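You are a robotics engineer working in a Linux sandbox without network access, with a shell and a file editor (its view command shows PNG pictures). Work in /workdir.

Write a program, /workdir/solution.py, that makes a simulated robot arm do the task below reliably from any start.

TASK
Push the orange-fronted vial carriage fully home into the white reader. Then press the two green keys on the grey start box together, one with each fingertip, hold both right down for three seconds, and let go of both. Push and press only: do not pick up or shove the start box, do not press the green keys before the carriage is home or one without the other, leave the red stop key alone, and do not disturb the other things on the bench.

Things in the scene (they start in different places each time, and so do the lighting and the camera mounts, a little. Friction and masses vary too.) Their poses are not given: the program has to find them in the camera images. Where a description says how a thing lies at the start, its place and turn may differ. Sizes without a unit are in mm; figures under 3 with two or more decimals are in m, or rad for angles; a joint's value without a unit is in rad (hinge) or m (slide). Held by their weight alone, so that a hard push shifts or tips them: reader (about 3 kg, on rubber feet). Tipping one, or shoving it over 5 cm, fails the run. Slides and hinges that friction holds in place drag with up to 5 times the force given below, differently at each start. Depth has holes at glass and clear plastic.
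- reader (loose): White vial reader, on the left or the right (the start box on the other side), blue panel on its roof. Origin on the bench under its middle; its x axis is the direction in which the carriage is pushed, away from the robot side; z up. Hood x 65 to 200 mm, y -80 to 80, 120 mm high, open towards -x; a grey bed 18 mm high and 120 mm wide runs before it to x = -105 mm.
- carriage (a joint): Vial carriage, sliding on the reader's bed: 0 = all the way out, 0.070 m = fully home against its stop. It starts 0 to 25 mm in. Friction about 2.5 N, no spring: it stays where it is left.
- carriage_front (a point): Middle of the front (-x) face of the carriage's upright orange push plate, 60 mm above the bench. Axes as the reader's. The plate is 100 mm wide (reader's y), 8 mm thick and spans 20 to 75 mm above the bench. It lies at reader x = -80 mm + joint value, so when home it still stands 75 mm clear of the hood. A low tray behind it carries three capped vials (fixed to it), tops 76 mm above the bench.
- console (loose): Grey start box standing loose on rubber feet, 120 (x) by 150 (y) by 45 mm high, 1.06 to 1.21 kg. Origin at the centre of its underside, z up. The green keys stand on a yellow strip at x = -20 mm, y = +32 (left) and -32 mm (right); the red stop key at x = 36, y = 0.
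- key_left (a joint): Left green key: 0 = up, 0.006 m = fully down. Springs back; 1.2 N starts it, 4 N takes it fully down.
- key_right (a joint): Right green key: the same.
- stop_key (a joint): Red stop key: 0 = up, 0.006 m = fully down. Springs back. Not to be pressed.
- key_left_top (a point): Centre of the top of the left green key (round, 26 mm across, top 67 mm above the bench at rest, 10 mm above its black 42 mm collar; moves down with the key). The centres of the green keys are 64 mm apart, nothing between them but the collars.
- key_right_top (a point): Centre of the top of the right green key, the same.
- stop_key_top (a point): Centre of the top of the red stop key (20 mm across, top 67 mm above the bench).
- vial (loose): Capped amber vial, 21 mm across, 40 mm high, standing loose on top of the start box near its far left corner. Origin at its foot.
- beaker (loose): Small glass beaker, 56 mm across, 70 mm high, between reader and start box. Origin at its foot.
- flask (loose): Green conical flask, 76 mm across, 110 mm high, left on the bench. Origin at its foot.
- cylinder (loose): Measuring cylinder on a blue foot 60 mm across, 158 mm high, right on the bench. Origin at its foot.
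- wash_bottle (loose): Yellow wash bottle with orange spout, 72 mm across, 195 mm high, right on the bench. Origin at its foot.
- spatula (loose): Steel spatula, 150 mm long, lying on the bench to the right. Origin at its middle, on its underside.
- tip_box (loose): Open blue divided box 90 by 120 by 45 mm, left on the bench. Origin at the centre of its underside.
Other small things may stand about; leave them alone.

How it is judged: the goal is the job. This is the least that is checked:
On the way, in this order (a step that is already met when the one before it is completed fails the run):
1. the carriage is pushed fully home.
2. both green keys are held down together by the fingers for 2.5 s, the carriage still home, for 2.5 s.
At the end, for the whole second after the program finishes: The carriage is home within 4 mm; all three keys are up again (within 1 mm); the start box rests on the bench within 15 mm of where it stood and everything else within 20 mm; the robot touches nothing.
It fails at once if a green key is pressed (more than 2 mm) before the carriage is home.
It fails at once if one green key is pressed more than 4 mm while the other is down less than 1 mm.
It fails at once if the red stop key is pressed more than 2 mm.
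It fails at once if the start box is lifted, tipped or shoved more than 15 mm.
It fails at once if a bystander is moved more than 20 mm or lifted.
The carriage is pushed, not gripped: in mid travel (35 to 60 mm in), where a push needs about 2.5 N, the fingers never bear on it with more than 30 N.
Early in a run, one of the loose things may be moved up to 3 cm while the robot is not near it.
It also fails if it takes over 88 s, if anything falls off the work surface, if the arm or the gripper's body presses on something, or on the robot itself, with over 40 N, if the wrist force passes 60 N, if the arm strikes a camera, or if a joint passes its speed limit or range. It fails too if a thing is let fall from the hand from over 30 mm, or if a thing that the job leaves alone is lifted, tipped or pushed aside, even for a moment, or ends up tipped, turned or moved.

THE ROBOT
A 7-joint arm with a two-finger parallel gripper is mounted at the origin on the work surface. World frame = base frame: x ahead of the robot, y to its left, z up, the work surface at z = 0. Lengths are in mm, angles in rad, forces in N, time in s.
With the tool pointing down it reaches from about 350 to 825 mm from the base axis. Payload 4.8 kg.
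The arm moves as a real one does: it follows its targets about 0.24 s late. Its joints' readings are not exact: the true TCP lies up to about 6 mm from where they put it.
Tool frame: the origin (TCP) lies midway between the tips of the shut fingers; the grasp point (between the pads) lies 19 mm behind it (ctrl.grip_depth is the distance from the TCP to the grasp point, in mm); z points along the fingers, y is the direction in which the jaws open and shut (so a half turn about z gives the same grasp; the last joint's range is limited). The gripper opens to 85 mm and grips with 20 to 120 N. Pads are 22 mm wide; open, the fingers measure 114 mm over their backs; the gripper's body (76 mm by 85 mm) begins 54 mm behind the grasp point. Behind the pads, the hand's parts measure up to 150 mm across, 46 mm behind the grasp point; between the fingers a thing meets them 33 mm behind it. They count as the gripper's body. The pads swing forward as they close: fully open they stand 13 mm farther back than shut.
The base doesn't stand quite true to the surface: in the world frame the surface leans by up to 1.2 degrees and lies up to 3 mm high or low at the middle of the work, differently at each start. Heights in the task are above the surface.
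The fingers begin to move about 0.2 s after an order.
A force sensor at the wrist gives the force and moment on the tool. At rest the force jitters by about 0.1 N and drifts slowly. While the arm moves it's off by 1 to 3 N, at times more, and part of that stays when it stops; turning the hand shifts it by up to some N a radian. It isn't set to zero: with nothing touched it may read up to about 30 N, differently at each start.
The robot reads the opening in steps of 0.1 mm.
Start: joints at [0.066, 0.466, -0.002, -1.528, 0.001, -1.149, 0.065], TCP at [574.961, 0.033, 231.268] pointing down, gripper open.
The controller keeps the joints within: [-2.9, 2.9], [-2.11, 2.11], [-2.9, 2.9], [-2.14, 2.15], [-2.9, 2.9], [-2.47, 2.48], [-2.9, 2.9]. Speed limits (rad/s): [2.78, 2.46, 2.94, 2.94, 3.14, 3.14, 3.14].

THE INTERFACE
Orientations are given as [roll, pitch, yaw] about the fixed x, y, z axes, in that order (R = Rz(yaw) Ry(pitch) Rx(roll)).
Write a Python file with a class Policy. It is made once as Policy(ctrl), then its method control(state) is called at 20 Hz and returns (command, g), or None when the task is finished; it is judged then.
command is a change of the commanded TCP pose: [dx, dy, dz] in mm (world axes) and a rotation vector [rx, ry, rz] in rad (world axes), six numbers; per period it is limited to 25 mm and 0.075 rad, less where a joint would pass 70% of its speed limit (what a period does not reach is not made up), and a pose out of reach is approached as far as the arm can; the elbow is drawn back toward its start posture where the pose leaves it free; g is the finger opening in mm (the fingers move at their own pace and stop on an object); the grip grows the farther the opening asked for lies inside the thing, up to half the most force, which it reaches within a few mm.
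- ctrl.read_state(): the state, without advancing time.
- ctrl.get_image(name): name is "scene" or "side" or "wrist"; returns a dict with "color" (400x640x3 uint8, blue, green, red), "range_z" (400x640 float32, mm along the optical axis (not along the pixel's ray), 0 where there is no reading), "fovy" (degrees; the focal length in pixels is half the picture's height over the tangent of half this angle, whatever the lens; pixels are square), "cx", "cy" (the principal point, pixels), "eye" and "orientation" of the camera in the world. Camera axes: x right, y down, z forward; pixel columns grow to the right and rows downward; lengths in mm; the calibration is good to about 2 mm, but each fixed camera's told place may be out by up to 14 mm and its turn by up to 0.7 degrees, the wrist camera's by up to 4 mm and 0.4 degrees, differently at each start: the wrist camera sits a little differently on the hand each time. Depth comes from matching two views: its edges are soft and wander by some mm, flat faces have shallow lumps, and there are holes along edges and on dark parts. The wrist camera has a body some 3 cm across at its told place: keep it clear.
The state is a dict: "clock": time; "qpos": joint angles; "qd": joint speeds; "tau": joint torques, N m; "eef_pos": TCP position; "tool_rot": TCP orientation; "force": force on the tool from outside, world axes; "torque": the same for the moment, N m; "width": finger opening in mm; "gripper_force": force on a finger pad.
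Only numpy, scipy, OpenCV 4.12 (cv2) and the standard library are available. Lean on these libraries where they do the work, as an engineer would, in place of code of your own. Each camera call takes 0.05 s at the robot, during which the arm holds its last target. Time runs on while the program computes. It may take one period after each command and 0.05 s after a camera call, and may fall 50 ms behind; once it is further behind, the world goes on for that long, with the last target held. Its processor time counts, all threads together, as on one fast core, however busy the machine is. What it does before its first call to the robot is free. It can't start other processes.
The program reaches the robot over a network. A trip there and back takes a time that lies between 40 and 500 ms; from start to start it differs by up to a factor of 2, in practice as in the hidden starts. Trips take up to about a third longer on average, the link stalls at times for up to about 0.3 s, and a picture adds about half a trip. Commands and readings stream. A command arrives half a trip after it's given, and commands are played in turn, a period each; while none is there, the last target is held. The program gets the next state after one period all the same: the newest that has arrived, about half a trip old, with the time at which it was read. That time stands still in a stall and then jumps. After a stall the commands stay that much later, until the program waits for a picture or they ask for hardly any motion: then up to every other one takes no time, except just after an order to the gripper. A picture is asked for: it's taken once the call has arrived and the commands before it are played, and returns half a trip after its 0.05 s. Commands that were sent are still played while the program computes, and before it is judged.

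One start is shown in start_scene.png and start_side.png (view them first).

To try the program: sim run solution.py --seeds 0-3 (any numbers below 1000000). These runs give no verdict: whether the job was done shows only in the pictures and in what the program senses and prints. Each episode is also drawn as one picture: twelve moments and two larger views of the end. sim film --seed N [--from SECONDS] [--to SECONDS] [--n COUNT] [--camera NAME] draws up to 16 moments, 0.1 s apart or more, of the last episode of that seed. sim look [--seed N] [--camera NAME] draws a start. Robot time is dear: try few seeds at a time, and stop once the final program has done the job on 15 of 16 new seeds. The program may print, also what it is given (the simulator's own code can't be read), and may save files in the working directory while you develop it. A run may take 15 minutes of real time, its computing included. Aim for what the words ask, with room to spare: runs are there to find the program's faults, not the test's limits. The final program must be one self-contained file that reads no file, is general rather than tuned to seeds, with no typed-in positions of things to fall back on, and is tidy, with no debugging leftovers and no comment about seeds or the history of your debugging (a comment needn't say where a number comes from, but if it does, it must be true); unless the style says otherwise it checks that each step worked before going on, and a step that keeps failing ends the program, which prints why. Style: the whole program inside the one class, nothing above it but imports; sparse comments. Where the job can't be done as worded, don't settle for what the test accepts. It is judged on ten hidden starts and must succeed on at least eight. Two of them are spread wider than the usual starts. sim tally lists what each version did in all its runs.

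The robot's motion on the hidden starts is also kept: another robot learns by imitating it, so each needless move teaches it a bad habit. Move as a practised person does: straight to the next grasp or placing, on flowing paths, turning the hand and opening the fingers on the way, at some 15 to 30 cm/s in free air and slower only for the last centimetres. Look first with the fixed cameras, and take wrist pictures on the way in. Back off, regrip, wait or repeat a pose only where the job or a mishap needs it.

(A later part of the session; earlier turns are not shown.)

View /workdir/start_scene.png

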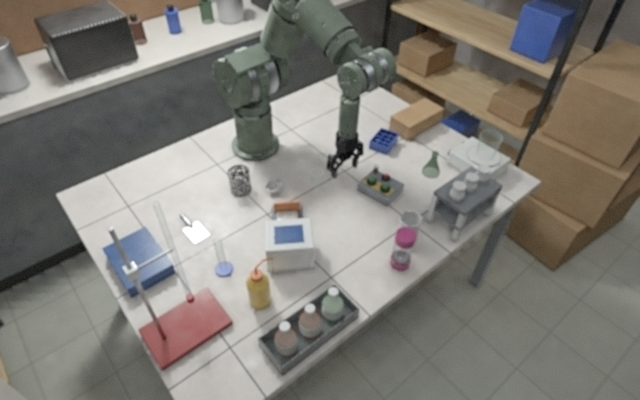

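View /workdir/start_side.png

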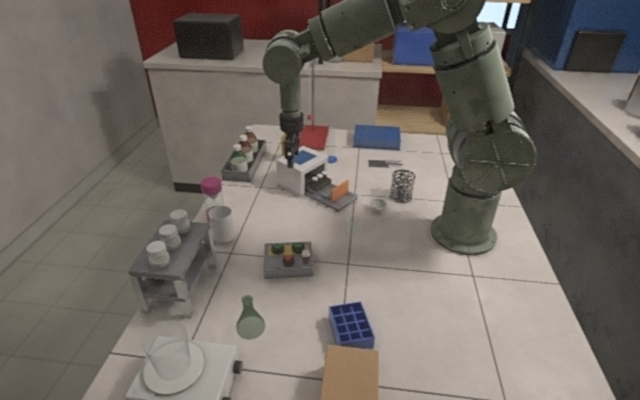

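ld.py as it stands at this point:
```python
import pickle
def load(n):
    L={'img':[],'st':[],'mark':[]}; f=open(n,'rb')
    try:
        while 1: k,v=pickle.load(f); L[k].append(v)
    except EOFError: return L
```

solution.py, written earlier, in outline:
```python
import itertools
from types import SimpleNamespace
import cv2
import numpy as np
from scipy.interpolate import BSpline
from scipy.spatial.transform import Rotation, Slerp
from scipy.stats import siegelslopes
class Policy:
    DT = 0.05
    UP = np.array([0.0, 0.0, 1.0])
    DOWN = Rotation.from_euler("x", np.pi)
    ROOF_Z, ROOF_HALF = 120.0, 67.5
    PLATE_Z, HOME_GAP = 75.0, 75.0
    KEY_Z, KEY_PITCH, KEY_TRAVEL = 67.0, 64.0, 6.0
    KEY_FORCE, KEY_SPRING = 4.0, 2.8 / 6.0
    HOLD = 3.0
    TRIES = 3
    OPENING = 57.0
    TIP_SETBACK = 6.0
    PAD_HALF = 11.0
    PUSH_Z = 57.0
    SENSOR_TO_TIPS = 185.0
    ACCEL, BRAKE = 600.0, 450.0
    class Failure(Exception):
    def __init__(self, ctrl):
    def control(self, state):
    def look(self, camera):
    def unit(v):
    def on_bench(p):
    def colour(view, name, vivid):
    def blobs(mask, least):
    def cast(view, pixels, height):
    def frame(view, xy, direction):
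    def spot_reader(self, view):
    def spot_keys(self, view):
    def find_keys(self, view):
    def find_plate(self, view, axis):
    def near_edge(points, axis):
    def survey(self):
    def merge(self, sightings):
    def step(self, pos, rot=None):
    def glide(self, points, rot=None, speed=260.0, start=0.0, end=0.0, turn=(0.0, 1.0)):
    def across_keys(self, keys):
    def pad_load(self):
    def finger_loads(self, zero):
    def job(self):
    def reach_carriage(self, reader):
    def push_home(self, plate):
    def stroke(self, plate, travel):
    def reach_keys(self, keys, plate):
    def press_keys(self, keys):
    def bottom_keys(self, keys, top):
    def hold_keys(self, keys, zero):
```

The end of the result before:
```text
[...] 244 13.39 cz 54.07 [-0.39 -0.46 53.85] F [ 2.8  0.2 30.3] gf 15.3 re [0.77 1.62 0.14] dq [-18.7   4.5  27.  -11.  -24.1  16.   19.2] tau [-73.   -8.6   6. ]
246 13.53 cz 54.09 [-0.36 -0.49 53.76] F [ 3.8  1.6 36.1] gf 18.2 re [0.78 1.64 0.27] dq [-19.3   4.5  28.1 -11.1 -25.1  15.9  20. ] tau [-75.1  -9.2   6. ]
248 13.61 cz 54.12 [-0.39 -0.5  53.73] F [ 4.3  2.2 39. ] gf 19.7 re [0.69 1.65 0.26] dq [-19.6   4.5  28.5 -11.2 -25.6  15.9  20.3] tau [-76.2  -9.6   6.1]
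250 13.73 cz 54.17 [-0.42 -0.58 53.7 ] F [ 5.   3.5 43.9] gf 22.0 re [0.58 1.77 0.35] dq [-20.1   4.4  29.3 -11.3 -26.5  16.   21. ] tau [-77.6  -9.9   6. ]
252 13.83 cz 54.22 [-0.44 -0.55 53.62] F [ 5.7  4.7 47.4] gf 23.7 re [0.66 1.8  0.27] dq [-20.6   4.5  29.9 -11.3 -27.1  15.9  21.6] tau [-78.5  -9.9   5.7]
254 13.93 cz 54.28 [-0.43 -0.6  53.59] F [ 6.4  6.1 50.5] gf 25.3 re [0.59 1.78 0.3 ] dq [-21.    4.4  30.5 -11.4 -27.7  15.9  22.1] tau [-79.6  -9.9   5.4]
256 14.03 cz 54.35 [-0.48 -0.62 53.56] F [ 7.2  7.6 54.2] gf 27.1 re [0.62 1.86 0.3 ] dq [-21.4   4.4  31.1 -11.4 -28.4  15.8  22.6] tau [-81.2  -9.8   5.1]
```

```bash
cd /workdir; python3 - <<'E'
import pickle,numpy as np
from ld import load
np.set_printoptions(suppress=True,linewidth=220,precision=4)
for n,L in (('s0',load('d/r2228383_6851.pkl')),('s1 zero cmds',pickle.load(open('d/r2224621_1844.pkl','rb'))),('s1',load('d/r2228383_6848.pkl')),('s3',load('d/r2228383_6849.pkl'))):
    print(n)
    for i in range(0,len(L['st']),12):
        st,c,q=L['st'][i]; print(i,'%.2f'%st['clock'],st['qpos'],st['tau'][:4].round(0),(st['eef_pos']-c).round(1),round(st['gripper_force'],1))
E
```

```text
s0
0 0.00 [ 0.0664  0.4662 -0.0015 -1.5282  0.0009 -1.1488  0.0646] [ -1. -97.  -5.  38.] [ 0.4 -1.4  0.1] 0.0
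12 0.97 [ 0.1048  0.4566 -0.0015 -1.5399  0.0008 -1.14    0.1121] [  41. -110.   -2.   -4.] [ 27.6 -93.   10.6] 0.0
24 1.57 [ 0.3554  0.4386 -0.0015 -1.5947  0.0008 -1.1019  0.4994] [ 28. -48. -16.   8.] [  30.6 -105.    12.9] 0.0
36 2.18 [ 0.5853  0.4801  0.0094 -1.5638 -0.0028 -1.0959  0.8854] [ 10. -53.   7.  49.] [  4.8 -25.7   5. ] 0.0
48 3.03 [ 0.6467  0.5009  0.0109 -1.5915 -0.0099 -1.0497  0.9573] [  24. -101.  -20.   -9.] [31.5 -0.3 69. ] 0.0
60 3.63 [ 0.6837  0.5889 -0.0064 -1.7358  0.0178 -0.8162  0.9735] [-33. -63. -19.   8.] [-14.8   7.4  28.8] 0.0
72 4.22 [ 0.6407  0.6544 -0.0064 -1.7116  0.0229 -0.7747  0.937 ] [-29. -43.  -4.  46.] [-23.    6.6   7.3] 4.0
84 4.83 [ 0.5894  0.6946  0.0006 -1.653   0.0229 -0.7874  0.9001] [-22. -62.   4.  42.] [-3.4  2.2  2.6] 3.8
96 5.43 [ 0.5811  0.7021  0.0015 -1.6415  0.0229 -0.791   0.8926] [-26. -53.   3.  44.] [0.7 1.1 2.6] 3.7
108 6.03 [ 0.5795  0.7057  0.0016 -1.6384  0.0229 -0.791   0.8903] [-26. -53.   1.  44.] [0.6 1.3 2.6] 3.7
120 6.62 [ 0.5777  0.7091  0.0016 -1.6356  0.0229 -0.791   0.8881] [-26. -53.  -0.  44.] [0.3 1.3 2.6] 3.7
132 7.47 [ 0.5788  0.7079  0.0015 -1.6344  0.0228 -0.7933  0.8898] [  26. -190.  -19.   -1.] [ 14.6  21.6 -69.2] 0.0
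144 8.08 [ 0.5357  0.513  -0.0315 -1.6664  0.0286 -0.9503  0.8212] [-37. -77. -24.  -5.] [  3.  105.2 -28.8] 0.0
156 8.68 [ 0.3441  0.4215 -0.1268 -1.7288  0.0666 -0.9966  0.7018] [-33. -79. -21.   3.] [  1.  107.8   0.5] 0.0
168 9.28 [ 0.0932  0.4297 -0.1901 -1.7378  0.0947 -0.9909  0.5584] [-22. -21. -17.  48.] [-5.1 63.1 11.3] 0.0
180 10.11 [-0.0478  0.4683 -0.1765 -1.7131  0.0985 -0.9644  0.4607] [-30.   7.  10.  40.] [-7.2  9.6 56.3] 0.0
192 10.72 [-0.1038  0.6137 -0.1408 -1.7342  0.1283 -0.8199  0.5051] [-19. -96.   5.   1.] [-0.9 -0.1 19.8] 0.0
204 11.32 [-0.1204  0.6334 -0.118  -1.7526  0.1265 -0.7714  0.5153] [-23. -41.   6.  -2.] [1.5 1.1 5. ] 0.0
216 11.93 [-0.1314  0.6395 -0.1025 -1.7607  0.1108 -0.7583  0.5245] [-22. -47.   6.  -2.] [ 0.6 -0.1  5. ] 0.0
228 12.53 [-0.1397  0.6435 -0.0905 -1.7668  0.1017 -0.7475  0.5317] [-23. -51.   6.  -4.] [ 0.5 -0.   1.2] 2.9
240 13.12 [-0.146   0.6434 -0.0816 -1.7701  0.0939 -0.7441  0.5381] [-23. -63.   6.  -5.] [ 0.5 -0.1  0.2] 3.6
252 13.71 [-0.1506  0.6433 -0.075  -1.7717  0.0875 -0.7433  0.5433] [-24. -75.   7.  -9.] [ 0.5 -0.1 -0.5] 16.3
264 14.32 [-0.1525  0.6432 -0.0705 -1.7724  0.0808 -0.7435  0.5499] [-26. -83.   9. -10.] [ 0.6 -0.1 -1.2] 28.2
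s1 zero cmds
0 0.00 [ 0.0664  0.4662 -0.0015 -1.5282  0.0009 -1.1487  0.0646] [ -0. -95.  -4.  28.] [0.2 1.4 0.3] 0.0
12 1.07 [ 0.0399  0.4662 -0.0054 -1.5347  0.0009 -1.1377  0.0202] [ -47. -104.  -21.   -3.] [17.2 94.7 23. ] 0.0
24 1.97 [-0.1979  0.496  -0.0188 -1.5733  0.0098 -1.0686 -0.3405] [-14. -54. -18.   4.] [5.7 2.7 4.6] 0.0
36 2.57 [-0.2017  0.4845 -0.0373 -1.6511  0.0194 -1.014  -0.3642] [  6. -89. -20. -11.] [45.5 -1.5 63.6] 0.0
48 3.17 [-0.2016  0.5446 -0.0647 -1.8283  0.0385 -0.7925 -0.3898] [ 20. -19. -13.   6.] [-15.8  -6.4  40.4] 0.0
60 3.75 [-0.1904  0.6354 -0.0511 -1.7922  0.0401 -0.7376 -0.3708] [ 22. -41.   9.  51.] [-25.1  -3.    2.6] 3.3
72 4.34 [-0.1845  0.6756 -0.0352 -1.7093  0.0299 -0.78   -0.3397] [ 24. -49.  12.  50.] [-8.6 -0.8  2.2] 5.8
84 4.96 [-0.1836  0.6884 -0.0285 -1.6838  0.0248 -0.7921 -0.3295] [ 22. -55.  11.  49.] [-0.3  0.4  1.7] 4.4
96 5.55 [-0.1836  0.6911 -0.0262 -1.678   0.0229 -0.7957 -0.3264] [ 20. -55.  11.  50.] [-1.1  0.6  1.7] 5.0
108 6.16 [-0.1836  0.6947 -0.0235 -1.6702  0.0206 -0.7998 -0.3229] [ 18. -55.  11.  50.] [-1.   0.8  1.7] 5.1
120 6.77 [-0.1835  0.6983 -0.0208 -1.6624  0.0183 -0.804  -0.3196] [ 16. -55.  11.  50.] [-0.9  1.   1.7] 5.2
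132 7.32 [-0.1836  0.7017 -0.0184 -1.6552  0.0162 -0.8077 -0.3164] [ 15. -55.  11.  50.] [-1.1  1.   1.8] 5.2
144 7.92 [-0.1836  0.7054 -0.0158 -1.6473  0.0139 -0.812  -0.313 ] [ 13. -55.  11.  50.] [-1.   1.2  1.8] 5.3
156 8.55 [-0.1836  0.7091 -0.0131 -1.6394  0.0117 -0.8161 -0.3097] [ 11. -57.  11.  49.] [1.3 1.6 1.8] 5.5
168 9.46 [-0.1836  0.7094 -0.0121 -1.6387  0.0102 -0.8164 -0.3084] [  8. -58.  12.  49.] [ 17.3   2.8 -13.7] 5.0
180 10.07 [-0.1687  0.607  -0.0225 -1.6707  0.0103 -0.8916 -0.3068] [ 43. -92. -12.  38.] [-18.9 -75.8 -69.1] 0.0
192 10.66 [ 0.0036  0.5108  0.0129 -1.5901 -0.0027 -1.058  -0.1479] [ 27. -80.  11.  54.] [ -33.2 -112.2   -8. ] 0.0
204 11.25 [ 0.1854  0.569   0.0822 -1.465  -0.0475 -1.1108  0.0196] [ 22. -34.  10.  59.] [-17.8 -79.2  13.7] 0.0
216 12.20 [ 0.2859  0.6475  0.113  -1.3637 -0.0755 -1.1328  0.1268] [ 21. -22.   6.  49.] [-7.4 -4.6 58.8] 0.0
228 12.79 [ 0.2875  0.7758  0.1152 -1.354  -0.0855 -1.0455  0.1268] [  16. -113.   -3.   12.] [ 1.2  1.1 28.5] 0.0
240 13.37 [ 0.2923  0.8064  0.106  -1.3697 -0.0866 -0.9951  0.1257] [ 20. -63. -19.   2.] [1.9 0.1 3.4] 0.0
252 13.99 [ 0.2957  0.8113  0.1001 -1.3699 -0.0811 -0.9932  0.1219] [ 21. -65. -19.   8.] [ 0.4 -0.4  2.6] 0.0
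264 14.59 [ 0.2982  0.8154  0.0958 -1.37   -0.077  -0.9892  0.1196] [ 21. -66. -19.  15.] [ 0.1 -0.2  2.3] 0.0
276 15.19 [ 0.3004  0.8192  0.0923 -1.37   -0.0744 -0.9852  0.1179] [ 20. -67. -19.  22.] [ 0.1 -0.2  2.3] 0.0
288 15.79 [ 0.302   0.8228  0.0895 -1.37   -0.0724 -0.9811  0.1165] [ 20. -67. -19.  26.] [ 0.3 -0.1  2.4] 0.0
300 16.38 [ 0.3033  0.8261  0.0873 -1.3699 -0.0708 -0.9775  0.1155] [ 20. -65. -19.  26.] [ 0.4 -0.1  2.7] 1.7
312 16.98 [ 0.3045  0.8295  0.0854 -1.37   -0.0697 -0.9733  0.1146] [ 20. -65. -19.  21.] [0.8 0.  2.9] 2.7
324 17.60 [ 0.3055  0.8329  0.0837 -1.37   -0.0686 -0.9697  0.1143] [ 20. -64. -18.  18.] [1.  0.1 3.1] 3.7
336 18.17 [ 0.3065  0.8337  0.0823 -1.3699 -0.068  -0.9684  0.1138] [ 19. -50. -17.  17.] [1.1 0.1 2.8] 16.1
348 18.80 [ 0.3071  0.8338  0.0814 -1.3699 -0.0673 -0.968   0.1133] [ 18. -49. -17.  18.] [1.1 0.1 2.8] 17.1
360 19.70 [ 0.3075  0.8339  0.0805 -1.3698 -0.0666 -0.9678  0.1128] [ 18. -48. -17.  19.] [1.1 0.  2.8] 17.5
372 20.31 [ 0.3078  0.834   0.0802 -1.3698 -0.0663 -0.9677  0.1123] [ 18. -48. -17.  19.] [1.1 0.  2.8] 17.8
384 20.88 [ 0.308   0.834   0.0798 -1.3698 -0.0659 -0.9675  0.1123] [ 18. -47. -17.  20.] [1.1 0.1 2.8] 18.0
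396 21.50 [ 0.3082  0.8334  0.0796 -1.3698 -0.0655 -0.969   0.1117] [  14. -161.  -13.   44.] [ -1.   -0.3 -53.8] 4.2
408 22.10 [ 0.3071  0.7643  0.0857 -1.3347 -0.0622 -1.0685  0.1094] [-24. -89.   8.  47.] [1.2 1.9 1.1] 0.0
s1
0 0.00 [ 0.0664  0.4662 -0.0015 -1.5282  0.0009 -1.1487  0.0646] [ -0. -95.  -4.  28.] [0.3 1.5 0.2] 0.0
12 1.07 [ 0.0402  0.463  -0.0061 -1.536   0.0009 -1.1395  0.0199] [ -46. -103.  -21.   -2.] [21.7 95.  17.3] 0.0
24 1.97 [-0.1974  0.4742 -0.0257 -1.5817  0.0129 -1.0823 -0.3475] [-14. -53. -17.   5.] [5.6 2.8 4.8] 0.0
36 2.57 [-0.2012  0.4657 -0.0435 -1.6585  0.0218 -1.0251 -0.3705] [  7. -85. -20. -11.] [43.6 -1.7 65.7] 0.0
48 3.17 [-0.2004  0.5303 -0.0693 -1.8323  0.0399 -0.8037 -0.3943] [ 16. -25. -11.   6.] [-13.3  -5.7  40.6] 0.0
60 3.75 [-0.1914  0.6192 -0.0565 -1.8084  0.0417 -0.7423 -0.3789] [ 22. -26.  10.  47.] [-26.5  -3.    9.2] 5.9
72 4.34 [-0.1853  0.6729 -0.0396 -1.7279  0.0346 -0.7649 -0.3482] [ 24. -45.  11.  52.] [-19.5  -1.7   5.1] 5.8
84 4.96 [-0.183   0.7057 -0.0265 -1.6724  0.0242 -0.787  -0.3272] [ 23. -54.  10.  47.] [-0.2  0.6  2.2] 5.7
96 5.55 [-0.183   0.7094 -0.024  -1.6675  0.0215 -0.7877 -0.3238] [ 18. -51.  12.  48.] [0.7 0.8 2.5] 5.7
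108 6.16 [-0.183   0.7129 -0.0219 -1.6642  0.0195 -0.7876 -0.3211] [ 14. -52.  12.  47.] [0.8 1.1 2.5] 5.6
120 7.06 [-0.183   0.7158 -0.0204 -1.6618  0.0179 -0.7876 -0.3192] [  8. -86.   7.  18.] [ 13.1  -2.  -38. ] 6.2
132 7.67 [-0.1517  0.5949 -0.0238 -1.6662  0.018  -0.9121 -0.295 ] [ 38. -83.  -6.  60.] [-27.2 -88.6 -67.1] 0.0
144 8.28 [ 0.0355  0.5161  0.02   -1.5716 -0.0066 -1.068  -0.1241] [ 27. -63.  11.  55.] [ -31.2 -116.7   -3.2] 0.0
156 8.85 [ 0.2146  0.5799  0.0873 -1.4444 -0.0519 -1.1145  0.0443] [ 17. -30.   8.  54.] [-13.8 -61.   15.2] 0.0
168 9.73 [ 0.2883  0.653   0.1099 -1.3629 -0.074  -1.1313  0.1254] [20. -1.  4. 50.] [-9.  -5.  73.5] 0.0
180 10.37 [ 0.289   0.7953  0.1133 -1.3551 -0.0852 -1.02    0.1255] [  21. -103.  -20.   -6.] [ 3.9  3.  17. ] 0.0
192 10.97 [ 0.294   0.8116  0.1028 -1.3697 -0.0853 -0.9912  0.1234] [ 21. -65. -19.   3.] [ 1.6 -0.4  5. ] 0.0
204 11.57 [ 0.297   0.819   0.0977 -1.3707 -0.08   -0.9841  0.1206] [ 21. -66. -19.   2.] [ 0.8 -0.2  5. ] 0.0
216 12.18 [ 0.2996  0.8264  0.0934 -1.3721 -0.0766 -0.975   0.1188] [ 20. -65. -19.   2.] [ 0.5 -0.   2.5] 2.2
228 12.78 [ 0.3014  0.8293  0.0903 -1.3721 -0.0744 -0.9717  0.1172] [ 20. -63. -19.   3.] [ 0.5 -0.1  1.4] 3.1
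240 13.35 [ 0.3028  0.8306  0.088  -1.3721 -0.0726 -0.97    0.1159] [ 20. -62. -19.   5.] [ 0.5 -0.1  1.1] 3.4
252 13.97 [ 0.3039  0.8315  0.0861 -1.372  -0.071  -0.9689  0.1147] [ 20. -62. -19.   7.] [ 0.5 -0.1  0.8] 3.7
264 14.56 [ 0.3049  0.8321  0.0846 -1.3721 -0.0699 -0.968   0.1139] [ 20. -60. -19.   9.] [ 0.4 -0.1  0.7] 4.5
276 15.18 [ 0.3063  0.8323  0.083  -1.372  -0.0695 -0.9675  0.1137] [ 20. -58. -19.  10.] [ 0.4 -0.2  0.8] 5.9
288 15.78 [ 0.3081  0.8326  0.0812 -1.372  -0.0695 -0.967   0.1137] [ 21. -56. -19.  12.] [ 0.4 -0.1  0.7] 6.8
300 16.38 [ 0.3089  0.8327  0.0803 -1.372  -0.0695 -0.9668  0.1136] [ 20. -56. -19.  13.] [ 0.4 -0.2  0.7] 7.2
312 16.97 [ 0.3092  0.8328  0.0799 -1.3719 -0.0695 -0.9668  0.1136] [ 20. -55. -20.  14.] [ 0.4 -0.2  0.7] 7.4
324 17.52 [ 0.3093  0.8328  0.0795 -1.3719 -0.0687 -0.9666  0.1137] [ 19. -55. -18.  14.] [ 0.4 -0.2  0.7] 7.8
336 18.15 [ 0.3093  0.8328  0.0795 -1.3719 -0.0684 -0.9665  0.1136] [ 20. -54. -20.  15.] [ 0.3 -0.2  0.7] 7.9
348 18.78 [ 0.3092  0.8328  0.0794 -1.3719 -0.0684 -0.9665  0.1131] [  19. -103.  -20.   23.] [ -1.1  -0.5 -48.7] 7.9
s3
0 0.00 [ 0.0664  0.4662 -0.0015 -1.5282  0.0009 -1.1487  0.0646] [  0. -99.  -5.  27.] [0.3 1.5 0.2] 0.0
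12 0.98 [ 0.0403  0.4616 -0.0051 -1.536   0.0009 -1.1411  0.015 ] [ -46. -111.  -20.   -2.] [24.1 98.3 14.1] 0.0
24 1.57 [-0.1993  0.4521 -0.0042 -1.5872  0.0008 -1.0958 -0.4762] [-13. -43.   8.   7.] [14.8 58.3 12.3] 0.0
36 2.47 [-0.3135  0.4755 -0.     -1.5869  0.0009 -1.0704 -0.6826] [ -29. -102.  -27.  -25.] [50.2 16.8 46.9] 0.0
48 3.06 [-0.3662  0.4912 -0.0362 -1.7738  0.0351 -0.8628 -0.8022] [-17.  22. -17.  -0.] [ 3.9 -2.9 74.4] 0.0
60 3.66 [-0.3628  0.6163 -0.0368 -1.8163  0.0468 -0.7171 -0.8066] [ 22. -65.   9.  54.] [-26.8  -9.3   7.1] 0.0
72 4.26 [-0.3276  0.6574 -0.0279 -1.7561  0.0467 -0.7212 -0.7626] [ 26. -47.  13.  49.] [-23.4 -10.2   5.1] 6.2
84 4.86 [-0.3007  0.692  -0.0184 -1.6991  0.0405 -0.7432 -0.7216] [ 23. -59.  11.  46.] [-2.2 -0.9  1.9] 6.0
96 5.46 [-0.2973  0.697  -0.0172 -1.6914  0.0394 -0.7453 -0.716 ] [ 24. -52.  12.  47.] [ 0.1 -0.1  2.3] 6.8
108 6.33 [-0.2968  0.6944 -0.0171 -1.6903  0.039  -0.7482 -0.7191] [  -4. -199.   -7.   -4.] [ 17.  -27.2 -78.3] 1.1
120 6.94 [-0.1793  0.4981 -0.0449 -1.7126  0.0391 -0.9124 -0.5699] [ 44. -77. -22.  -1.] [   8.9 -112.9  -31.6] 0.0
132 7.55 [ 0.1691  0.4282 -0.1251 -1.723   0.0659 -0.9821  0.1688] [ 26. -78. -20.  40.] [   5.7 -118.4   -0.8] 0.0
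144 8.15 [ 0.4911  0.4719 -0.1724 -1.6558  0.0914 -1.0122  0.9929] [ 20. -31. -17.  53.] [  4.3 -89.5  14.8] 0.0
156 9.03 [ 0.6237  0.5441 -0.1374 -1.5781  0.0821 -1.0248  1.3318] [ 13. -47.   8.  39.] [ 1.1  8.5 40. ] 0.0
168 9.62 [ 0.6052  0.6094 -0.1286 -1.6605  0.0841 -0.8657  1.3437] [-21. -41.   8.   0.] [ 2.4  2.6 44.9] 0.0
180 10.23 [ 0.5831  0.663  -0.1062 -1.699   0.0912 -0.7719  1.3501] [-20. -84.   6.  -2.] [0.3 0.5 5. ] 0.0
192 10.83 [ 0.5732  0.6658 -0.0922 -1.7069  0.0796 -0.759   1.3587] [-21. -54.   6.  -2.] [0.6 0.3 5. ] 0.0
204 11.43 [ 0.5658  0.6715 -0.0815 -1.7124  0.0704 -0.7479  1.3654] [-21. -53.   6.  -3.] [ 0.5 -0.   2.8] 2.0
216 12.03 [ 0.5601  0.6727 -0.0732 -1.7162  0.0632 -0.7425  1.3712] [-21. -55.   6.  -4.] [0.6 0.  1.2] 3.1
228 12.63 [ 0.5555  0.6728 -0.0666 -1.7187  0.0571 -0.7399  1.376 ] [-21. -63.   6.  -5.] [0.5 0.  0.4] 3.6
240 13.22 [ 0.5521  0.6726 -0.0616 -1.7201  0.0522 -0.7391  1.3799] [-22. -71.   7.  -8.] [ 0.6 -0.1 -0.1] 11.5
252 13.83 [ 0.5493  0.6726 -0.0575 -1.7206  0.0479 -0.7392  1.3835] [-24. -79.   8. -10.] [ 0.7 -0.  -0.6] 23.7
```

```bash
cd /workdir; cat > kin.py <<'E'
import numpy as np,glob,pickle
from ld import load
from scipy.spatial.transform import Rotation as Ro
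from scipy.optimize import least_squares
np.set_printoptions(suppress=True,linewidth=220,precision=3)
AX=np.array([[0,0,1],[0,1,0],[0,0,1],[0,-1,0],[0,0,1],[0,-1,0],[0,0,1]],float)
def frames(q,AX=AX):
    R=[np.broadcast_to(np.eye(3),(len(q),3,3))]
    for j in range(7): R.append(R[-1]@Ro.from_rotvec(q[:,j:j+1]*AX[j]).as_matrix())
    return R
def fk(q,P):
    R=frames(q[None]); R=[r[0] for r in R]; o=[np.zeros(3)]
    for j in range(8): o.append(o[-1]+R[j]@P[j])
    J=np.array([np.r_[np.cross(R[j]@AX[j],o[-1]-o[j+1]),R[j]@AX[j]] for j in range(7)]).T
    return o[-1],R[-1],J
if __name__=='__main__':
    S=[s for f in glob.glob('d/r2228383*') for s in load(f)['st']]
    q=np.array([s[0]['qpos'] for s in S]); p=np.array([s[0]['eef_pos'] for s in S]); r=Ro.from_euler('xyz',[s[0]['tool_rot'] for s in S])
    R=frames(q); d=(Ro.from_matrix(R[-1]).inv()*r); print(d.mean().as_rotvec(),(d*d.mean().inv()).magnitude().max())
    A=np.concatenate(R,axis=2).reshape(-1,24)[:,3:]
    x=np.linalg.solve(A.T@A+1e-7*np.eye(21),A.T@p.ravel()); P=np.r_[np.zeros(3),x].reshape(8,3); print(P,np.std(A@x-p.ravel())); np.save('P.npy',P)
    for f in sorted(glob.glob('d/r2228383*')):
        L=load(f); i=L['mark'][1][1]+75; qq=L['st'][i][0]['qpos']; _,_,J=fk(qq,P)
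        n=np.linalg.svd(J)[2][-1]; n/=n[2]; W=np.diag([.001]*3+[1]*3)
        print(f,qq,'\n Jz',J[2]/1000,'\n null',n,'\n dz parts per 10mrad',J[2]*n/100,'\n z shares',J[2]*np.linalg.pinv(W@J)[:,2]/1000)
E
python3 kin.py
```

```text
[0.    0.    3.142] 9.119084802508445e-16
[[  0.      0.      0.   ]
 [  0.     54.8   347.08 ]
 [ -0.     54.8   231.71 ]
 [  0.    -41.64  231.71 ]
 [ -0.    -41.64  200.59 ]
 [  0.    -31.9   200.59 ]
 [ -0.    -31.9   182.796]
 [  0.      0.    182.794]] 2.4680633062458537e-06
d/r2228383_6848.pkl [ 0.302  0.83   0.089 -1.372 -0.074 -0.971  0.117] 
 Jz [ 0.    -0.666 -0.081  0.316 -0.05  -0.01  -0.   ] 
 null [-0.606 -0.24   1.    -0.384 -0.876  0.069  0.608] 
 dz parts per 10mrad [-0.     1.599 -0.812 -1.215  0.435 -0.007 -0.   ] 
 z shares [-0.     0.87  -0.006  0.125 -0.006  0.017  0.   ]
d/r2228383_6849.pkl [ 0.557  0.673 -0.068 -1.718  0.059 -0.74   1.375] 
 Jz [ 0.    -0.556 -0.109  0.275 -0.044  0.005  0.   ] 
 null [-0.695 -0.309  1.    -0.38  -0.94   0.131  0.758] 
 dz parts per 10mrad [-0.     1.714 -1.09  -1.046  0.416  0.006  0.   ] 
 z shares [ 0.     0.872  0.017  0.115  0.005 -0.009  0.   ]
d/r2228383_6851.pkl [-0.149  0.643 -0.077 -1.771  0.09  -0.743  0.541] 
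 Jz [-0.    -0.526 -0.103  0.258 -0.039 -0.005 -0.   ] 
 null [-0.709 -0.312  1.    -0.372 -0.9    0.14   0.743] 
 dz parts per 10mrad [ 0.     1.641 -1.027 -0.959  0.352 -0.007 -0.   ] 
 z shares [-0.     0.849  0.022  0.112  0.006  0.01  -0.   ]
d/r2228383_6852.pkl [-0.463  0.712 -0.018 -1.637  0.029 -0.807 -0.193] 
 Jz [-0.    -0.58  -0.099  0.28  -0.043 -0.005 -0.   ] 
 null [-0.676 -0.286  1.    -0.379 -0.906  0.116  0.711] 
 dz parts per 10mrad [ 0.     1.661 -0.988 -1.059  0.392 -0.006 -0.   ] 
 z shares [-0.     0.874  0.007  0.109  0.001  0.009 -0.   ]
```

```bash
cd /workdir; cat > ikfit.py <<'E'
from kin import *
P=np.load('P.npy'); Q0=np.array([0.066,0.466,-0.002,-1.528,0.001,-1.149,0.065])
def simulate(C,k,w,wj,lam=0):
    q=Q0.copy(); out=[]
    for c,R in C:
        for it in range(2):
            p,r,J=fk(q,P); J[:3]/=1000
            e=np.r_[(c-p)/1000,Ro.from_matrix(R@np.diag([-1,-1,1.])@r.T).as_rotvec()]
            Ji=wj[:,None]*np.linalg.pinv(J*wj)
            q=q+Ji@e+((np.eye(7)-Ji@J)@(k*w*(Q0-q)) if it==0 else 0)
        out.append(q)
    return np.array(out)
if __name__=='__main__':
    Ls=[load(f) for f in sorted(glob.glob('d/r2228383*'))]+[pickle.load(open('d/r2224621_1844.pkl','rb'))]
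    D=[([(c,Ro.from_quat(r).as_matrix()) for _,c,r in L['st']],np.array([s[0]['qpos'] for s in L['st']]),L['mark']) for L in Ls]
    def res(x,show=False):
        o=[]
        for C,q,M in D:
            s=simulate(C,1,np.array([x[0],x[1],x[2],x[1],x[3],x[1],x[4]]),np.ones(7))
            idx=np.r_[M[0][1]+60:M[0][1]+80:10,M[1][1]+30:min(len(q),M[1][1]+150):10]
            o.append(q[idx,2]-s[idx-8,2])
            if show: print(q[idx,2],'\n',s[idx-8,2])
        return np.concatenate(o)
    for x in ([.02]*5,[0,0,.05,0,0]): print(x,res(np.array(x)).std())
    r=least_squares(res,[.01,.01,.03,.01,.0],x_scale=.01,max_nfev=10,diff_step=None); print(r.x*100,r.fun.std()); res(r.x,True)
E
time python3 ikfit.py
```

```text
[0.02, 0.02, 0.02, 0.02, 0.02] 0.07144179572937058
[0, 0, 0.05, 0, 0] 0.04495060721373774
[-0.027  2.785  2.759  2.613 -0.014] 0.0009815063470240372
[-0.027 -0.025  0.105  0.1    0.096  0.093  0.09   0.088  0.087  0.085  0.084  0.083  0.081  0.08 ] 
 [-0.025 -0.023  0.103  0.099  0.095  0.092  0.09   0.088  0.087  0.086  0.085  0.083  0.082  0.081]
[-0.018 -0.017 -0.106 -0.095 -0.085 -0.077 -0.071 -0.066 -0.062 -0.058] 
 [-0.017 -0.016 -0.106 -0.094 -0.085 -0.077 -0.071 -0.066 -0.062 -0.058]
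[ 0.002  0.002 -0.121 -0.107 -0.096 -0.087 -0.08  -0.075 -0.071] 
 [ 0.006  0.005 -0.121 -0.108 -0.097 -0.088 -0.081 -0.076 -0.072]
[-0.012 -0.012 -0.04  -0.033 -0.028 -0.023 -0.02  -0.017 -0.015 -0.013 -0.011 -0.009 -0.007] 
 [-0.012 -0.012 -0.039 -0.033 -0.027 -0.023 -0.019 -0.016 -0.014 -0.012 -0.01  -0.008 -0.005]
[-0.024 -0.022  0.107  0.102  0.098  0.095  0.092  0.09   0.088  0.086  0.085  0.083  0.082  0.081] 
 [-0.022 -0.02   0.105  0.101  0.097  0.094  0.092  0.089  0.088  0.086  0.085  0.084  0.083  0.083]

real	1m15.615s
user	1m15.929s
sys	0m0.220s
```

```bash
cd /workdir; cat > drift.py <<'E'
import numpy as np
from types import SimpleNamespace as NS
from scipy.spatial.transform import Rotation as Ro
from solution import Policy
np.set_printoptions(suppress=True,linewidth=200,precision=3)
Q0=np.array([0.066,0.466,-0.002,-1.528,0.001,-1.149,0.065]); W=np.array([0,1,1,1,1,1,0.])
AX=np.array([[0,0,1],[0,1,0],[0,0,1],[0,-1,0],[0,0,1],[0,-1,0],[0,0,1]],float); P=np.load('P.npy')[1:]/1000
def fk(q):
    Rs=Ro.from_rotvec(AX*q[:,None]).as_matrix(); R=np.eye(3); p=np.zeros(3); A=[];O=[]
    for j in range(7): A.append(R@AX[j]); O.append(p); R=R@Rs[j]; p=p+R@P[j]
    A=np.array(A); return p,R,np.c_[np.cross(A,p-np.array(O)),A].T
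def dev(q):
    n=np.linalg.svd(fk(q)[2])[2][-1]; n=n/n[2]; return n@(W*(q-Q0))/(n@(W*n))
class Arm:
    def __init__(s): s.q=Q0.copy(); s.t=0
    def run(s,p,gen):
        for _ in gen:
            x,R,J=fk(s.q); E=p.rot.as_matrix()@np.diag([-1,-1,1.])@R.T
            e=np.r_[p.pos/1000-x,(E[2,1]-E[1,2])/2,(E[0,2]-E[2,0])/2,(E[1,0]-E[0,1])/2]
            Ji=np.linalg.pinv(J); s.q=s.q+Ji@e+(np.eye(7)-Ji@J)@(0.027*W*(Q0-s.q)); s.t+=.05
class C:
    def read_state(s): return dict(eef_pos=[574.96,0,231.27],tool_rot=[np.pi,0,0],qpos=Q0,clock=0)
world=NS(tilt=Ro.identity(),origin=np.zeros(3))
def trial(rng,bias=0,twists=(0,)):
    p=Policy(C()); a=Arm(); sg=rng.choice([-1,1]); y=rng.uniform(-.5,.5)
    plate=p.frame(world,[rng.uniform(380,520),sg*rng.uniform(150,350)],[np.cos(y),np.sin(y)])
    k=rng.uniform(-np.pi,np.pi); keys=p.frame(world,[rng.uniform(440,660),-sg*rng.uniform(130,370)],[np.cos(k),np.sin(k)])
    a.run(p,p.glide([plate.at(50,0,45)],plate.rot*p.DOWN)); a.run(p,range(80))
    rot=p.across_keys(keys); dy=(rot*p.rot.inv()).as_rotvec()[2]; az=np.arctan2(*keys.at(0,0,0)[1::-1])-np.arctan2(*p.pos[1::-1])
    hov=Ro.from_euler('z',-bias)*rot
    spot=keys.at(0,0,175)-15*rot.apply([1,0,0]); crest=spot+0.3*(p.pos-spot)*[1,1,0]+25*p.UP
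    a.run(p,p.glide([plate.at(36,0,55),plate.at(36,0,190),crest,spot],hov,turn=(.15,1))); d0=dev(a.q)
    out=[]; q,pos,r=a.q,p.pos,p.rot
    for tw in twists:
        a.q,p.pos,p.rot=q,pos,r; a.run(p,range(1))
        a.run(p,p.glide([keys.at(0,0,121),keys.at(0,0,96),keys.at(0,0,67)],Ro.from_euler('z',tw)*r,speed=180,turn=(0.2,1))); out.append(dev(a.q))
    return [az,dy,d0,*out,np.hypot(*pos[:2])]
if __name__=='__main__':
    rng=np.random.default_rng(0); T=np.array([trial(rng,0,(0,.25)) for _ in range(70)]); np.save('T.npy',T)
    print(T[np.argsort(T[:,3])][::3])
    for A,y in ((np.c_[T[:,:2],np.ones(70)],T[:,2]),(np.c_[T[:,2],np.ones(70)],T[:,3])):
        c=np.linalg.lstsq(A,y,rcond=None)[0]; print(c,np.std(A@c-y))
    b=(T[:,4]-T[:,3])/.25; print(b.mean(),b.std())
E
time python3 drift.py; python3 - <<'E'
import sys; sys.path.insert(0,'/workdir')
from ld import load; import glob,numpy as np
for f in sorted(glob.glob('/workdir/d/r2228383*')):
    L=load(f); F=np.array([s[0]['force'] for s in L['st'][:L['mark'][1][1]]]); print(f,np.linalg.norm(F-F[0],axis=1).max())
E
```

```text
[[ -0.639  -1.458  -0.248  -0.145  -0.103 665.337]
 [ -1.255  -1.387  -0.221  -0.129  -0.087 540.892]
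 [ -1.099  -1.09   -0.204  -0.122  -0.078 614.909]
 [ -0.836  -0.95   -0.174  -0.099  -0.056 502.786]
 [ -0.786  -0.687  -0.147  -0.086  -0.042 578.24 ]
 [ -0.982  -0.41   -0.113  -0.066  -0.022 669.416]
 [  0.633  -0.779  -0.102  -0.058  -0.013 638.031]
 [  0.804  -0.745  -0.087  -0.049  -0.005 661.725]
 [  1.036  -1.481  -0.093  -0.046  -0.003 516.135]
 [ -0.617   0.129  -0.068  -0.039   0.006 627.511]
 [ -1.035   0.216  -0.054  -0.029   0.016 650.461]
 [ -0.917   0.204  -0.042  -0.022   0.023 651.321]
 [ -1.078   0.56   -0.024  -0.011   0.034 668.557]
 [ -0.763   0.47   -0.017  -0.007   0.038 658.547]
 [  1.02    0.01    0.033   0.023   0.067 720.026]
 [ -0.904   0.963   0.039   0.028   0.074 672.216]
 [ -0.974   1.07    0.055   0.038   0.084 715.743]
 [ -0.912   1.219   0.078   0.052   0.097 725.347]
 [ -0.662   1.482   0.107   0.074   0.119 534.507]
 [  0.933   0.842   0.132   0.081   0.128 695.2  ]
 [  0.946   0.692   0.168   0.103   0.15  562.81 ]
 [  0.758   0.703   0.183   0.115   0.161 540.706]
 [  0.968   1.269   0.239   0.147   0.194 561.947]
 [  0.86    1.507   0.254   0.159   0.207 639.816]]
[ 0.066  0.125 -0.013] 0.02637908480456874
[0.603 0.004] 0.0016661419658837054
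0.17931970531247024 0.006759012777006042
/workdir/d/r2228383_6848.pkl 20.741709330090902
/workdir/d/r2228383_6849.pkl 21.845088025807605
/workdir/d/r2228383_6851.pkl 25.07091943960495
/workdir/d/r2228383_6852.pkl 16.249400223890017

real	0m5.906s
user	0m6.143s
sys	0m0.213s
```

```bash
cd /workdir; cat > drift2.py <<'E'
import drift; from drift import *
Qs=[]; d=drift.dev
def rec(q): Qs.append(q.copy()); return d(q)
drift.dev=rec
rng=np.random.default_rng(1); [trial(rng,.15,()) for _ in range(120)]
Q=np.array(Qs); y=np.array([d(q) for q in Q]); A=(Q-Q0)[:,1:6]
c=np.linalg.lstsq(A,y,rcond=None)[0]; r=A@c-y; print(c,r.std(),abs(r).max())
N=np.array([(lambda n:n/n[2])(np.linalg.svd(fk(q)[2])[2][-1]) for q in Q]); n=N.mean(0); print(n,N.std(0)); c=n[1:6]/(n[1:6]@n[1:6]); r=A@c-y; print(c,r.std(),abs(r).max(), np.percentile(y,[0,10,25,50,75,100]))
E
python3 drift2.py
```

```text
[ 0.442  0.818 -0.807 -0.11  -0.543] 0.0025658242203838405 0.011103505044870121
[-0.654 -0.278  1.    -0.332 -0.628  0.069  0.471] [0.074 0.054 0.    0.016 0.087 0.032 0.03 ]
[-0.175  0.63  -0.209 -0.396  0.044] 0.006180893692354543 0.025371858007111725 [-0.257 -0.207 -0.128 -0.051  0.05   0.271]
```

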